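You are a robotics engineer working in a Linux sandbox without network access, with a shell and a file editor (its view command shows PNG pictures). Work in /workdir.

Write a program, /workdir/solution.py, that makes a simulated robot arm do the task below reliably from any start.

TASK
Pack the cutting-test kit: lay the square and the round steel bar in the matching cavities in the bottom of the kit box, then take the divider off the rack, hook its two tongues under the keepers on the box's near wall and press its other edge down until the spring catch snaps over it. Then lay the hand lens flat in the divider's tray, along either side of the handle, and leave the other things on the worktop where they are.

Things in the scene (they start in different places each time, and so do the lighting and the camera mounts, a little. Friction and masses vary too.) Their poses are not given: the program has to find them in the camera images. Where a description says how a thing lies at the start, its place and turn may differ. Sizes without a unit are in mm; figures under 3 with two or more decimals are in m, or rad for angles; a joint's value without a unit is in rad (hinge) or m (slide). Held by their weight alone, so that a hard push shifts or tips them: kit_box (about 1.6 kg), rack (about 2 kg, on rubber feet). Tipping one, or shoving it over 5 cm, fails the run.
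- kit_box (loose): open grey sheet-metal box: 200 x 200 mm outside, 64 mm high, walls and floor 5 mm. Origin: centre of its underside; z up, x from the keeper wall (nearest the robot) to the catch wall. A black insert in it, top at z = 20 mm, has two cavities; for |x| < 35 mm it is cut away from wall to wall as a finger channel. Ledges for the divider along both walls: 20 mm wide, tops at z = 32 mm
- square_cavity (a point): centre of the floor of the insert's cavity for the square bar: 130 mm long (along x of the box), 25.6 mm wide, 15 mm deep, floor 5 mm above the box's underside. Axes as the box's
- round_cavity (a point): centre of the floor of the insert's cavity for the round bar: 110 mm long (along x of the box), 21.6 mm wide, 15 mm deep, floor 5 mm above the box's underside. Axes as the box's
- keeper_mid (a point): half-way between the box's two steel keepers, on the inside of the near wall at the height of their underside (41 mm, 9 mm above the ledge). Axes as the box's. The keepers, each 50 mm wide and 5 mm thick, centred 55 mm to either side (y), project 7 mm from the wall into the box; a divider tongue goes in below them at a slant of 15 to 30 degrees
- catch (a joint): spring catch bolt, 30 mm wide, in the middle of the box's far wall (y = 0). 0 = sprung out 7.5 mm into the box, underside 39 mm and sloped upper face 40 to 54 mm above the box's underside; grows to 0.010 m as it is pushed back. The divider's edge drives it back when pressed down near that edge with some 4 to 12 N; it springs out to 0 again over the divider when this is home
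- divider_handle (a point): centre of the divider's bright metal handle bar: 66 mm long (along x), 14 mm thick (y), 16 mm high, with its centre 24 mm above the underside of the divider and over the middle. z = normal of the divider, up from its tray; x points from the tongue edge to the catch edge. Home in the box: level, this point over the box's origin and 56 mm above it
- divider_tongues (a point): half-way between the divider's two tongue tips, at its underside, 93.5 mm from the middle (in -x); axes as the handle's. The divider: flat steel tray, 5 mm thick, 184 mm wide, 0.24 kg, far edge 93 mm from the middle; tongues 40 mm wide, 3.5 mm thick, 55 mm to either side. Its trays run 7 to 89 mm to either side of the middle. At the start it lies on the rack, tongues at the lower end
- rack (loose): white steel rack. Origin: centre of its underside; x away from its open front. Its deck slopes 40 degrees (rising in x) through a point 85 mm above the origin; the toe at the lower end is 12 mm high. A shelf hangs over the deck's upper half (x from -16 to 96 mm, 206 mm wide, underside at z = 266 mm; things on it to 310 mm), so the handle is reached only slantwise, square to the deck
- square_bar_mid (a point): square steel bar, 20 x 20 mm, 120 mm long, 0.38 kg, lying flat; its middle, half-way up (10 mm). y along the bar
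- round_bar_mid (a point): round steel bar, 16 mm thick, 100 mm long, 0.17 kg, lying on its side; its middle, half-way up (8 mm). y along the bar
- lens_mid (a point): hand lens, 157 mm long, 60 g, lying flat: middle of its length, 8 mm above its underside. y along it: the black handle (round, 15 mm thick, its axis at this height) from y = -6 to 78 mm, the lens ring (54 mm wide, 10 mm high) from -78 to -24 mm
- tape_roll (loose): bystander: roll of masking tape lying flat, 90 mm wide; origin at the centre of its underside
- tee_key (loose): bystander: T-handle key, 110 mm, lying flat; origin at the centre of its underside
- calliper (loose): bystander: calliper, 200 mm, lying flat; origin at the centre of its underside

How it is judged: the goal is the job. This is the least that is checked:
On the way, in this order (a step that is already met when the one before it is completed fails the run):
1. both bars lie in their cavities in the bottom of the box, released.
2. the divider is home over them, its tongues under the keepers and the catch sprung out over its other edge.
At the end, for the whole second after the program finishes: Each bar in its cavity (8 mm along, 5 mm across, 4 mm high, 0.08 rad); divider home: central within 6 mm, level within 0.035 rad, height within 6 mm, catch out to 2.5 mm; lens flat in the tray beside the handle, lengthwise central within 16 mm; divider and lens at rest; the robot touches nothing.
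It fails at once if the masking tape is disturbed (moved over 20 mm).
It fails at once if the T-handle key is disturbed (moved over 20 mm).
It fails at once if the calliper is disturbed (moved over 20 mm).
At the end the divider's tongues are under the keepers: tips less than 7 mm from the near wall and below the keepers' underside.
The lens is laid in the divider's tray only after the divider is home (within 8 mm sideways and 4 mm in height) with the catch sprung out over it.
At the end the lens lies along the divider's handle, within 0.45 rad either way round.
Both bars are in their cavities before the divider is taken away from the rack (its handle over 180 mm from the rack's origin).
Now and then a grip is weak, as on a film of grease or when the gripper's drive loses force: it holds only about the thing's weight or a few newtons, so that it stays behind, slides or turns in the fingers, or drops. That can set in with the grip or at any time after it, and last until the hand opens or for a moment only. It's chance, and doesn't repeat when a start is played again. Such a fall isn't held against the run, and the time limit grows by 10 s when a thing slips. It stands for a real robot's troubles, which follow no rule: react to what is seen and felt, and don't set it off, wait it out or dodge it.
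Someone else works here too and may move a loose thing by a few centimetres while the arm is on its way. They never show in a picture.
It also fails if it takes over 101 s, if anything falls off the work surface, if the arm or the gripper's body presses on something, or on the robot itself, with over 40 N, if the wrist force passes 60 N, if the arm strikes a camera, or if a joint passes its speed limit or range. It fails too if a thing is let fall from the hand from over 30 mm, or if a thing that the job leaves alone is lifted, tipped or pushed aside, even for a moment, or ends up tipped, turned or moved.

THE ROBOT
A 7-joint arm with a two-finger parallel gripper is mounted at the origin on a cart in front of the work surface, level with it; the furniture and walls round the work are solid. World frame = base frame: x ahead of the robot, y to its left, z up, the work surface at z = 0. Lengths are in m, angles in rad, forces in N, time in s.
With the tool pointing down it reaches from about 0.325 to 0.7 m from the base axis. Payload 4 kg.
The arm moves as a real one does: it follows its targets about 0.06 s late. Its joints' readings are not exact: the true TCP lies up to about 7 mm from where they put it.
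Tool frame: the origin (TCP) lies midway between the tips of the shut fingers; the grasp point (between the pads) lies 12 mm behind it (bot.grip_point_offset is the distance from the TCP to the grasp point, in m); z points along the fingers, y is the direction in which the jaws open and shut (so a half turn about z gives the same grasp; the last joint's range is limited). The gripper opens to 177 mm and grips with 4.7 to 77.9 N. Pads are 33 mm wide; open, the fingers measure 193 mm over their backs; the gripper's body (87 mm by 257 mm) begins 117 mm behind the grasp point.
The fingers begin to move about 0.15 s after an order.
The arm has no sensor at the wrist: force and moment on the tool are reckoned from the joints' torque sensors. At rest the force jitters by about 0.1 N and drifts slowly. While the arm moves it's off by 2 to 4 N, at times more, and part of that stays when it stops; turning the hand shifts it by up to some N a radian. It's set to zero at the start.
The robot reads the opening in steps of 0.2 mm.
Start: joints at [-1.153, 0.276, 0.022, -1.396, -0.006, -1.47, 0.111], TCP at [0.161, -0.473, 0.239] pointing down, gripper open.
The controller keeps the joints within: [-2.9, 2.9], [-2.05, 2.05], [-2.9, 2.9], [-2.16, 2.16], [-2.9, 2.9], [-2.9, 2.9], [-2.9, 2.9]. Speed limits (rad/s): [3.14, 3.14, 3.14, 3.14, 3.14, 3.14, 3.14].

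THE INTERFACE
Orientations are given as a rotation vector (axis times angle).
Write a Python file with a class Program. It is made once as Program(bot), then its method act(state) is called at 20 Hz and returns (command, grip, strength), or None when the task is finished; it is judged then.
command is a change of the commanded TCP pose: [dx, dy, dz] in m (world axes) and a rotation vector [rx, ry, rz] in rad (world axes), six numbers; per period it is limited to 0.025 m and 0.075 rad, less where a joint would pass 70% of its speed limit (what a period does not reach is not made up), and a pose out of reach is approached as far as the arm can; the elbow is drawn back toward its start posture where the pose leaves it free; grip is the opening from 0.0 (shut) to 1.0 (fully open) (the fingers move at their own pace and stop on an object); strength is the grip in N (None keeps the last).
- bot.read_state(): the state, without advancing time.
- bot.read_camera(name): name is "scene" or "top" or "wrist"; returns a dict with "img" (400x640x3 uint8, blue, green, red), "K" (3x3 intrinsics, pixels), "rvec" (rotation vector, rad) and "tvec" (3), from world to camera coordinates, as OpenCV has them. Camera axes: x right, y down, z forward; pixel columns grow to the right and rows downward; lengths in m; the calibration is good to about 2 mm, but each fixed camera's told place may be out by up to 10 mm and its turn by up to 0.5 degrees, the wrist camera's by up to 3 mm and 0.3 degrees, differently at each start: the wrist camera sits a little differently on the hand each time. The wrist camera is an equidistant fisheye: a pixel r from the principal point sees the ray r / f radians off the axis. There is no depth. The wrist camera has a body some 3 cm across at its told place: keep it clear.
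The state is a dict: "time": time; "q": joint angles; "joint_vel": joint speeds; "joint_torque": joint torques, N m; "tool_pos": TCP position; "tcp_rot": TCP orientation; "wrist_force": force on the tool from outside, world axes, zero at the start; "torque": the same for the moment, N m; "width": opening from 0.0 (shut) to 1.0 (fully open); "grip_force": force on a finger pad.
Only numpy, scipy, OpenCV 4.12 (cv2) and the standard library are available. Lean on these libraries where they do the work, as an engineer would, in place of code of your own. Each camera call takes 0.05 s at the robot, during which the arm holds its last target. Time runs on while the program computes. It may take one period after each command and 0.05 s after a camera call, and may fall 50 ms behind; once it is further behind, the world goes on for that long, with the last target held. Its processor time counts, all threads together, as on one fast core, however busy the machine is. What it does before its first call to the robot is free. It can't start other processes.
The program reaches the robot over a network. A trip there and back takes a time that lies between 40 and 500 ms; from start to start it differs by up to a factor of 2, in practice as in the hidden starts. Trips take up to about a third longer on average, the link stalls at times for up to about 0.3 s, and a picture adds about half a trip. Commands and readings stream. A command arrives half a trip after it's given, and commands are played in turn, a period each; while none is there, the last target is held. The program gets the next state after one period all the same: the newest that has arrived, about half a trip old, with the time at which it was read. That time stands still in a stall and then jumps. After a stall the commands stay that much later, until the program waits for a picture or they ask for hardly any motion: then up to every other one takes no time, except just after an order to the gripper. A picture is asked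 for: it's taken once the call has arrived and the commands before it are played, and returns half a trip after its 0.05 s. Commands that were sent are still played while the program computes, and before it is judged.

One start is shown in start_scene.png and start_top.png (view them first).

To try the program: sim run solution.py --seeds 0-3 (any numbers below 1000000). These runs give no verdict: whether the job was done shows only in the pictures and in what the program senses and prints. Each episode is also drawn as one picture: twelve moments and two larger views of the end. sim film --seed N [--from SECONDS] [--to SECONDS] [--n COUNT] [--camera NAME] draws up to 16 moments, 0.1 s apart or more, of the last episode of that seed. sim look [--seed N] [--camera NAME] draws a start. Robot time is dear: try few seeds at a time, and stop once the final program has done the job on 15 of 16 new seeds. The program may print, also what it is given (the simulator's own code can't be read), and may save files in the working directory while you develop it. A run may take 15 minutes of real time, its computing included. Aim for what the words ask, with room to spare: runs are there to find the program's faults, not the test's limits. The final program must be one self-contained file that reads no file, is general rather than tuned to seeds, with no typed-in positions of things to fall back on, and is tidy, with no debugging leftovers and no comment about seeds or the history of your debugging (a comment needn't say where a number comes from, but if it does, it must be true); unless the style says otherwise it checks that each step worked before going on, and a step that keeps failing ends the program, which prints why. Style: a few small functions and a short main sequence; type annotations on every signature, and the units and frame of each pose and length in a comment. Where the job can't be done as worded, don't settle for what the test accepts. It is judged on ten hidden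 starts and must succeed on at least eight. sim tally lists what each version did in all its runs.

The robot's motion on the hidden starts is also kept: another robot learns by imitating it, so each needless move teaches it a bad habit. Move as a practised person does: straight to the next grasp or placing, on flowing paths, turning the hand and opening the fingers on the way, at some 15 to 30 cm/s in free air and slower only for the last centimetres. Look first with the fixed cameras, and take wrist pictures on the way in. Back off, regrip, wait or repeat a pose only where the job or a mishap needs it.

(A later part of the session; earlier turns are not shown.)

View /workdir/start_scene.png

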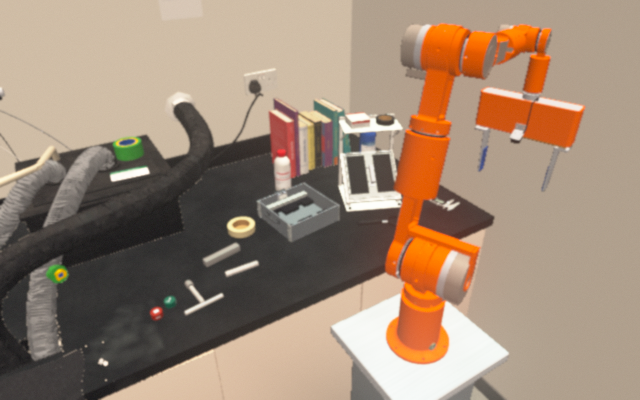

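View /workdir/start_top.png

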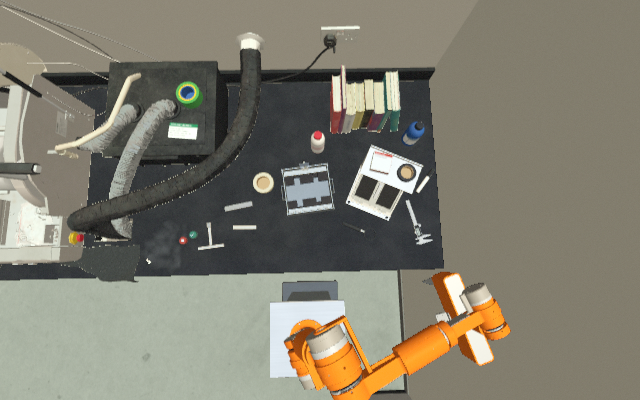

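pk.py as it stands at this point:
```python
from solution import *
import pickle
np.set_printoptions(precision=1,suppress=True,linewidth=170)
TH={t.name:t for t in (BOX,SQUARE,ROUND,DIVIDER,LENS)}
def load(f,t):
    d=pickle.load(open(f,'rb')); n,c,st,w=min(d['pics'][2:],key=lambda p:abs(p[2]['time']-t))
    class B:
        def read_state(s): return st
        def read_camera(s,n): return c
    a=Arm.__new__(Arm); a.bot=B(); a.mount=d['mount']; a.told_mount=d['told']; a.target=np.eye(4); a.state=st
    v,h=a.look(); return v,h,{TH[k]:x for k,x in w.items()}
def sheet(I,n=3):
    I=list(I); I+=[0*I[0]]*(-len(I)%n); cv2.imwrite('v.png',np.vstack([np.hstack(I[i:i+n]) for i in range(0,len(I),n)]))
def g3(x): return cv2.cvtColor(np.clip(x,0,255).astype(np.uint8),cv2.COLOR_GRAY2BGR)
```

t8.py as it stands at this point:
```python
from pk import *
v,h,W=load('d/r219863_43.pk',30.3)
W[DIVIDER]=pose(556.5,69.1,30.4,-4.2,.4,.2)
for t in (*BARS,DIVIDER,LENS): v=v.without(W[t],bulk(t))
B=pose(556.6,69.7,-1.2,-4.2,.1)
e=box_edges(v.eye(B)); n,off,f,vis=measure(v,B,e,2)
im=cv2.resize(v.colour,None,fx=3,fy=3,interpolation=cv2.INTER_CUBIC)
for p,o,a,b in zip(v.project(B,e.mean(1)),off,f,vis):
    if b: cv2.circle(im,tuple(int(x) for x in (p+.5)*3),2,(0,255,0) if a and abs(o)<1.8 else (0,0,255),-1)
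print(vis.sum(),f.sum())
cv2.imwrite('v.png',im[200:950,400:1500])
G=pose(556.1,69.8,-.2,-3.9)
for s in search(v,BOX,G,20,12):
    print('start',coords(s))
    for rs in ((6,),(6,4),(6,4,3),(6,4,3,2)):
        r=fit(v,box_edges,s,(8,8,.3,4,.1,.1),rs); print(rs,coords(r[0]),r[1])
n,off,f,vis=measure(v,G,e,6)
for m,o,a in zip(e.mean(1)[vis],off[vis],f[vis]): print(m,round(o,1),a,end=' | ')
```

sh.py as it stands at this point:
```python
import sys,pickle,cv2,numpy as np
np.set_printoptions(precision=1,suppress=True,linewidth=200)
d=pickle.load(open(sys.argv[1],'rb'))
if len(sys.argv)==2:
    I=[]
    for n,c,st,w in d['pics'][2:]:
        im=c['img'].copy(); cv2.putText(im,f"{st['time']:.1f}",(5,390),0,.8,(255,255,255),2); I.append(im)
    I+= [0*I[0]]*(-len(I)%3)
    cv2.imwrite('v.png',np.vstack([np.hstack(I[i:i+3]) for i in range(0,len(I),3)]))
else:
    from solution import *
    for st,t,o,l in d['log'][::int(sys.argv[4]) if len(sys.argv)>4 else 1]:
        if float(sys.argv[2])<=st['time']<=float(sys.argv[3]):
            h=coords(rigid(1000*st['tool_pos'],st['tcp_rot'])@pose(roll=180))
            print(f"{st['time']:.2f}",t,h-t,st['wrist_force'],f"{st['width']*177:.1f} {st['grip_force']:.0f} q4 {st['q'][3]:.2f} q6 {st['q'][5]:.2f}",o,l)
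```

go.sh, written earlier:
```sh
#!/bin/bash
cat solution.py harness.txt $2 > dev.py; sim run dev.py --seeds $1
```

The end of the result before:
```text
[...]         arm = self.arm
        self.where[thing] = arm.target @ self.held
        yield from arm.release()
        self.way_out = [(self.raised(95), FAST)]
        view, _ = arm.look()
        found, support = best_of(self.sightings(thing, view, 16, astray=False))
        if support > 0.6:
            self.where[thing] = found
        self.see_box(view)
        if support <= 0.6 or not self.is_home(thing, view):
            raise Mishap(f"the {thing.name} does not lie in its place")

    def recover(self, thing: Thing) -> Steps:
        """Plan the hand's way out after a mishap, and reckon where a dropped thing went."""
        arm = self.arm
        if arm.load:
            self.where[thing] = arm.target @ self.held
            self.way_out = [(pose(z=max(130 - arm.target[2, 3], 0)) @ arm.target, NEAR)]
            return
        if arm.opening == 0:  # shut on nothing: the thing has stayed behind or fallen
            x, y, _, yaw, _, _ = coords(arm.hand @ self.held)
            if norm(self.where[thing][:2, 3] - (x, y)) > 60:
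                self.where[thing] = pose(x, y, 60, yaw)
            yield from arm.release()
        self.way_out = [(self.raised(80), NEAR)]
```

```bash
cd /workdir && (echo "PLAN={'divider':(3.3,6.0),'round bar':(2.6,3.8),'lens':(2.6,3.8)}"; cat inj.txt) > i4.txt; ./go.sh 30-32 i4.txt 2>&1 | grep -v '^ .* box   '
```

```text
seed 30: ran (39.58 s, 0.37 s of it while the program computed)
  peaks (forces smoothed over 0.04 s; joint_speed as a share of its limit): {'wrist_N': 22.92, 'joint_speed': 0.34}
  printed:
        4.2 square bar [528.7 230.3   9.3 110.4   0.   -0. ] moved [10.6 13.2 -1.   0.2  0.  -0. ] 1.0
       10.4 square bar in box [-2.  41.6 14.9 -0.1 -0.  -0. ] 0.96
       12.6 round bar  [456.3 269.6   6.8 100.8  -0.   -0. ] moved [10.7 12.8  0.3  0.1 -0.  -0. ] 1.0
      INJECT round bar 3.12 [599.  -6.  16.   2.  -0. -10.]
       19.0 round bar  in box [ -1.  -43.1  13.2  -0.1   0.   -0. ] 0.97
       21.1 divider    [ 608.1 -220.7   85.9  -13.9   40.1    0. ] moved [14.1  7.3  1.   0.   0.1  0. ] 0.98
       24.6 divider    [578.1 -23.7 123.5   2.   21.5   0.2] moved [-1.5  0.  -0.7 -0.1  0.4  0. ] 0.97
      INJECT divider 4.18 [597.  37.  58.   2.   6.   0.]
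       29.4 divider    [598.3  38.7  30.3   2.4   0.5   0.3] moved [-2.6 -0.  -0.8 -0.2  0.8  0.2] 0.97
       31.6 lens       [ 416.2 -251.8    6.5  -98.7   -0.     0. ] moved [14.6  6.9  0.   1.3  0.   0. ] 1.0
       37.6 lens       [595.2  85.7  43.1   2.   -0.    0. ] moved [-1.3  0.2  0.  -0.1  0.   0. ] 1.0
    The kit is packed.
    /workdir/d/r221663_92.pk
seed 31: ran (39.88 s, 0.29 s of it while the program computed)
  peaks (forces smoothed over 0.04 s; joint_speed as a share of its limit): {'wrist_N': 41.59, 'joint_speed': 0.35}; upsets: ['square_bar was moved 18 mm at 2.9 s']
  printed:
        3.9 square bar [436.9 201.6  10.1  77.2   0.    0. ] moved [-7.8 19.7 -0.4  0.8  0.   0. ] 1.0
       10.4 square bar in box [-0.7 41.7 15.   0.1  0.   0. ] 0.94
       12.7 round bar  [508.7 227.6   7.  100.2  -0.    0. ] moved [-8.8  1.2  0.2  0.6 -0.   0. ] 0.98
      INJECT round bar 3.51 [598.  -2.   6.   0.   0.   0.]
       19.0 round bar  in box [ -0.1 -42.3  13.2   0.    0.    0. ] 0.97
       21.1 divider    [ 581.4 -271.1   85.5  -13.7   40.1   -0.1] moved [-4.3 -1.9  0.5  0.5  0.1 -0.1] 0.97
       24.8 divider    [576.7 -21.  124.2  -0.2  21.2  -0.3] moved [-1.  -0.2 -0.3  0.   0.2 -0.3] 0.97
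      INJECT divider 4.1 [593.  40.  67.   0.  12.   0.]
       29.3 divider    [599.4  41.5  42.7  -0.    0.5  -9.7] moved [-0.2  0.7 -0.2 -0.1 -3.4 -9.8] 0.86
    At 29.3 s the divider does not lie in its place.
       30.4 divider    [600.2  41.2  29.7   0.2   0.3  -0. ] moved [  0.8  -0.3 -13.    0.2  -0.2   9.7] 0.97
       32.1 lens       [ 427.7 -135.7    6.6  -82.4   -0.     0. ] moved [-4.4 -0.1  0.   1.6  0.   0. ] 1.0
       37.8 lens       [597.8  88.5  43.7  -0.   -0.    0. ] moved [-0.6 -0.7  0.   0.   0.   0. ] 1.0
    The kit is packed.
    /workdir/d/r221657_93.pk
seed 32: ran (37.78 s, 0.14 s of it while the program computed)
  peaks (forces smoothed over 0.04 s; joint_speed as a share of its limit): {'wrist_N': 14.17, 'joint_speed': 0.53}
  printed:
        4.1 square bar [485.5 235.9  10.1  95.9   0.    0. ] moved [ -0.9 -14.6  -0.7   0.5   0.    0. ] 1.0
       10.2 square bar in box [-1.6 41.8 15.   0.  -0.  -0. ] 0.95
       12.1 round bar  [580.8 285.6   6.9  69.5  -0.   -0. ] moved [ -1.6 -14.1   0.7   0.4  -0.   -0. ] 1.0
      INJECT round bar 3.35 [627. -21.   9.  -2.   8.  -5.]
       18.2 round bar  in box [ -1.  -42.6  13.1  -0.1   0.   -0. ] 0.97
       20.2 divider    [ 631.7 -283.6   85.2   -8.5   40.    -0. ] moved [  4.2 -15.9   0.2   0.4   0.    0. ] 0.97
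       23.9 divider    [629.9 -40.7 124.2  -3.1  21.2   0.2] moved [-1.1  0.  -0.2 -0.1  0.2  0. ] 0.97
      INJECT divider 3.62 [621.  22.  76.  -2.  21.   0.]
    At 26.5 s the divider is not in the fingers.
       28.0 divider    [631.   28.7  71.6  -2.6   1.1  15.2] moved [ 4.4  6.3 11.6 -0.9  1.1 15.2] 0.78
       28.0 divider    [632.1  24.7  30.1  -2.7   0.2   0.3] moved [ 5.5  2.4 15.1 -1.   0.2  0.3] 0.98
       29.8 lens       [ 426.1 -206.8    7.1  -83.7   -0.     0. ] moved [  5.3 -15.6   0.    0.2   0.    0. ] 1.0
       35.7 lens       [633.1  69.4  43.4  -2.9  -0.    0. ] moved [ 0.7 -0.4  0.  -0.1  0.   0. ] 1.0
    The kit is packed.
    /workdir/d/r221724_96.pk
seed 30 drawn, picture: /workdir/pics/film_57_30.png
seed 31 drawn, picture: /workdir/pics/film_57_31.png
seed 32 drawn, picture: /workdir/pics/film_57_32.png
3 run
```

```bash
cd /workdir && md5sum solution.py && sim run solution.py --seeds 300-303 2>&1 | tail -40
```

```text
a656943a2b8a7367e8d4320cc15d3673  solution.py
seed 300: ran (38.32 s, 0.3 s of it while the program computed)
  peaks (forces smoothed over 0.04 s; joint_speed as a share of its limit): {'wrist_N': 26.98, 'joint_speed': 0.35}; upsets: ['square_bar was moved 15 mm at 3.2 s']
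  printed:
    The kit is packed.
seed 301: ran (37.58 s, 0.09 s of it while the program computed)
  peaks (forces smoothed over 0.04 s; joint_speed as a share of its limit): {'wrist_N': 23.68, 'joint_speed': 0.33}; upsets: ['square_bar was moved 23 mm at 2.8 s']
  printed:
    The kit is packed.
seed 302: ran (39.61 s, 0.39 s of it while the program computed)
  peaks (forces smoothed over 0.04 s; joint_speed as a share of its limit): {'wrist_N': 20.92, 'joint_speed': 0.39}; upsets: ['square_bar was moved 35 mm at 3.2 s']
  printed:
    The kit is packed.
seed 303: ran (38.08 s, 0.28 s of it while the program computed)
  peaks (forces smoothed over 0.04 s; joint_speed as a share of its limit): {'wrist_N': 25.41, 'joint_speed': 0.57}
  printed:
    The kit is packed.
seed 300 drawn, picture: /workdir/pics/film_61_300.png
seed 301 drawn, picture: /workdir/pics/film_61_301.png
seed 302 drawn, picture: /workdir/pics/film_61_302.png
seed 303 drawn, picture: /workdir/pics/film_61_303.png
4 run
```

```bash
cd /workdir && sim run solution.py --seeds 304-307 2>&1 | tail -40
```

```text
seed 304: ran (44.81 s, 0.28 s of it while the program computed)
  peaks (forces smoothed over 0.04 s; joint_speed as a share of its limit): {'wrist_N': 18.17, 'joint_speed': 0.44}
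  printed:
    At 29.3 s the divider does not lie in its place.
    At 34.9 s the lens is not in the fingers.
    The kit is packed.
seed 305: ran (38.93 s, 0.34 s of it while the program computed)
  peaks (forces smoothed over 0.04 s; joint_speed as a share of its limit): {'wrist_N': 23.74, 'joint_speed': 0.46}; upsets: ['square_bar was moved 32 mm at 3.0 s']
  printed:
    The kit is packed.
seed 306: ran (39.66 s, 0.19 s of it while the program computed)
  peaks (forces smoothed over 0.04 s; joint_speed as a share of its limit): {'wrist_N': 23.29, 'joint_speed': 0.32}; upsets: ['square_bar was moved 31 mm at 2.9 s']
  printed:
    The kit is packed.
seed 307: ran (40.63 s, 0.23 s of it while the program computed)
  peaks (forces smoothed over 0.04 s; joint_speed as a share of its limit): {'wrist_N': 25.2, 'joint_speed': 0.59}
  printed:
    The kit is packed.
seed 304 drawn, picture: /workdir/pics/film_65_304.png
seed 305 drawn, picture: /workdir/pics/film_65_305.png
seed 306 drawn, picture: /workdir/pics/film_65_306.png
seed 307 drawn, picture: /workdir/pics/film_65_307.png
4 run
```

```bash
cd /workdir && cat > t8.py <<'EOF'
from pk import *
v,h,W=load('d/r221657_93.pk',29.3)
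G=pose(599.6,40.8,42.9,0,3.9,0.1); print(coords(h),coords(W[BOX]),coords(W[DIVIDER]))
T=pose(600.2,41.2,29.7,.2,.3)
im=cv2.resize(v.colour,None,fx=2,fy=2,interpolation=cv2.INTER_CUBIC)
for B,c in ((T,(0,255,0)),(W[DIVIDER],(0,0,255))):
  for p in v.project(B,MATS.mean(1)): cv2.circle(im,tuple(int(x) for x in (p+.5)*2),2,c,-1)
cv2.imwrite('v.png',im)
print(find(v,DIVIDER,W[BOX]@pose(z=32),16,24,7,4)[1])
EOF
python3 t8.py; python3 sh.py d/r221657_93.pk 27.2 29.6 2; sim film --seed 304 --from 27.6 --to 30.9 --n 12 --camera wrist
```

View /workdir/v.png

```text
[602.2  41.5  52.7   0.1   0.9   0.1] [599.2  40.2  -0.7   0.2   0.    0.1] [599.6  40.8  42.9   0.1   3.8   0.1]
0.9696969696969697
27.21 [593.   40.1  66.8   0.2  12.1   0.1] [-2.6 -0.3  8.2 -0.   4.3  0. ] [-0.1 -1.2 -2.7] 13.8 70 q4 -1.76 q6 -0.71 0.0 divider
27.31 [594.4  40.1  63.1   0.2   9.7   0.1] [-2.7 -0.4  8.8 -0.1  4.7 -0. ] [-0.9 -0.8 -3.5] 13.8 70 q4 -1.72 q6 -0.76 0.0 divider
27.41 [595.6  40.1  59.3   0.2   7.3   0.1] [-2.5 -0.4  8.7 -0.1  4.8 -0. ] [-2.5 -1.2 -3.3] 13.8 70 q4 -1.67 q6 -0.82 0.0 divider
27.51 [596.6  40.1  55.6   0.2   5.    0.1] [-2.4 -0.5  8.7 -0.   4.7 -0. ] [-3.5 -0.   0.9] 19.1 0 q4 -1.62 q6 -0.88 0.0 divider
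27.61 [597.4  40.1  52.2   0.2   3.    0.1] [-1.8 -0.5  8.4  0.   4.4 -0.1] [-3.7 -0.  -0.5] 25.2 0 q4 -1.57 q6 -0.94 0.0 divider
27.71 [598.   40.2  49.1   0.2   1.2   0.1] [-1.3 -0.5  7.8  0.   3.9 -0.1] [-2.8 -1.2 -1.3] 25.7 0 q4 -1.52 q6 -1.00 0.0 divider
27.81 [598.5  40.2  46.2   0.2  -0.6   0.1] [-1.1 -0.5  7.6 -0.1  3.6 -0. ] [-6.5  0.4  5.7] 13.6 70 q4 -1.47 q6 -1.05 0.0 divider
27.91 [598.9  40.2  43.3   0.2  -2.1   0.1] [ 1.7 -0.4 10.3 -0.2  3.7  0. ] [-5.7 -0.4 15. ] 13.6 70 q4 -1.43 q6 -1.09 0.0 divider
28.01 [600.   39.9  50.1   0.1  -0.2   0.1] [ 0.4 -0.1  3.2 -0.   0.1 -0. ] [-13.6  -0.5  30.9] 13.6 70 q4 -1.39 q6 -1.14 0.0 divider
28.11 [600.5  39.8  53.5   0.    0.7   0.1] [-0.1 -0.  -0.3  0.  -1.9 -0.1] [-13.9   0.5  27.5] 13.6 70 q4 -1.37 q6 -1.17 0.0 divider
28.21 [600.5  39.8  53.5   0.    0.7   0.1] [ 0.   0.  -0.   0.  -0.7  0. ] [-5.7  1.4  0.6] 13.6 70 q4 -1.39 q6 -1.14 0.0 divider
28.31 [600.5  39.8  53.5   0.    0.7   0.1] [-0.2  0.8  0.3  0.1 -0.1  0.1] [-3.3 -1.   0.5] 13.6 70 q4 -1.41 q6 -1.12 0.0 divider
28.41 [600.5  39.8  53.5   0.    0.7   0.1] [-0.1  1.1  0.1  0.1 -0.1  0.1] [-3.5  0.1  2.3] 13.6 70 q4 -1.41 q6 -1.12 0.0 divider
28.51 [600.5  39.8  53.5   0.    0.7   0.1] [-0.1  1.  -0.   0.1 -0.1  0. ] [-3.9  0.8  4.3] 13.6 70 q4 -1.41 q6 -1.12 0.0 divider
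28.61 [600.5  40.3  53.4   0.1   0.7   0.1] [-0.   0.5 -0.   0.  -0.   0. ] [-3.5  1.6  5.5] 13.6 70 q4 -1.41 q6 -1.12 0.0 divider
28.71 [600.5  40.8  53.4   0.1   0.6   0.1] [-0. -0.  0. -0. -0. -0.] [-3.5  1.8  5.6] 13.6 70 q4 -1.41 q6 -1.12 36.0 None
28.81 [600.5  40.8  53.4   0.1   0.6   0.1] [ 0.  0.  0. -0. -0. -0.] [-4.9  0.2  6.1] 13.6 70 q4 -1.41 q6 -1.12 36.0 None
28.91 [600.5  40.8  53.4   0.1   0.6   0.1] [ 0.  -0.  -0.  -0.  -0.  -0.1] [-5.7 -0.2  7.4] 13.6 70 q4 -1.41 q6 -1.12 36.0 None
29.01 [600.5  40.8  53.4   0.1   0.6   0.1] [ 1.2  0.5 -0.5 -0.   0.1  0. ] [-2.3 -0.6 -0.8] 18.9 0 q4 -1.41 q6 -1.11 36.0 None
29.11 [600.5  40.8  53.5   0.1   0.6   0.1] [ 1.9  0.8 -0.7  0.   0.2  0. ] [-1.  -0.5 -1.3] 33.0 0 q4 -1.41 q6 -1.11 36.0 None
29.39 [600.4  40.8  55.5   0.1   0.6   0.1] [ 0.9  0.2 -2.8  0.   0.1  0. ] [-2.6 -1.4 -1.4] 36.0 0 q4 -1.41 q6 -1.11 36.0 None
29.49 [600.4  40.8  62.2   0.1   0.6   0.1] [ 0.6  0.  -9.   0.   0.   0. ] [-1.4 -1.6 -0.3] 36.0 0 q4 -1.41 q6 -1.12 36.0 None
29.59 [600.2  41.9  75.    0.1   0.6  -0.5] [ -1.   -1.3 -20.2   0.   -0.1   0.6] [-2.2  0.1 -2.3] 36.0 0 q4 -1.41 q6 -1.12 36.0 None
picture: /workdir/pics/part_3_304.png
```

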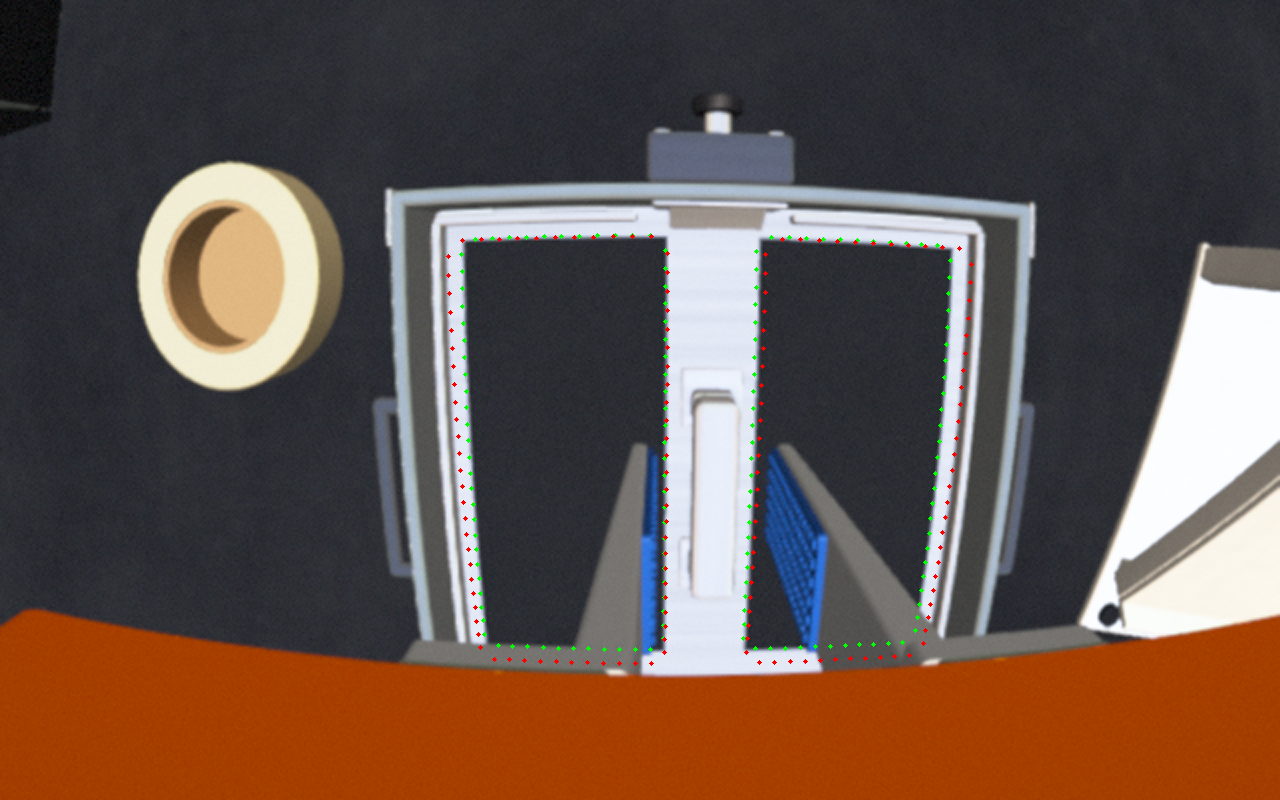

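View /workdir/pics/part_3_304.png

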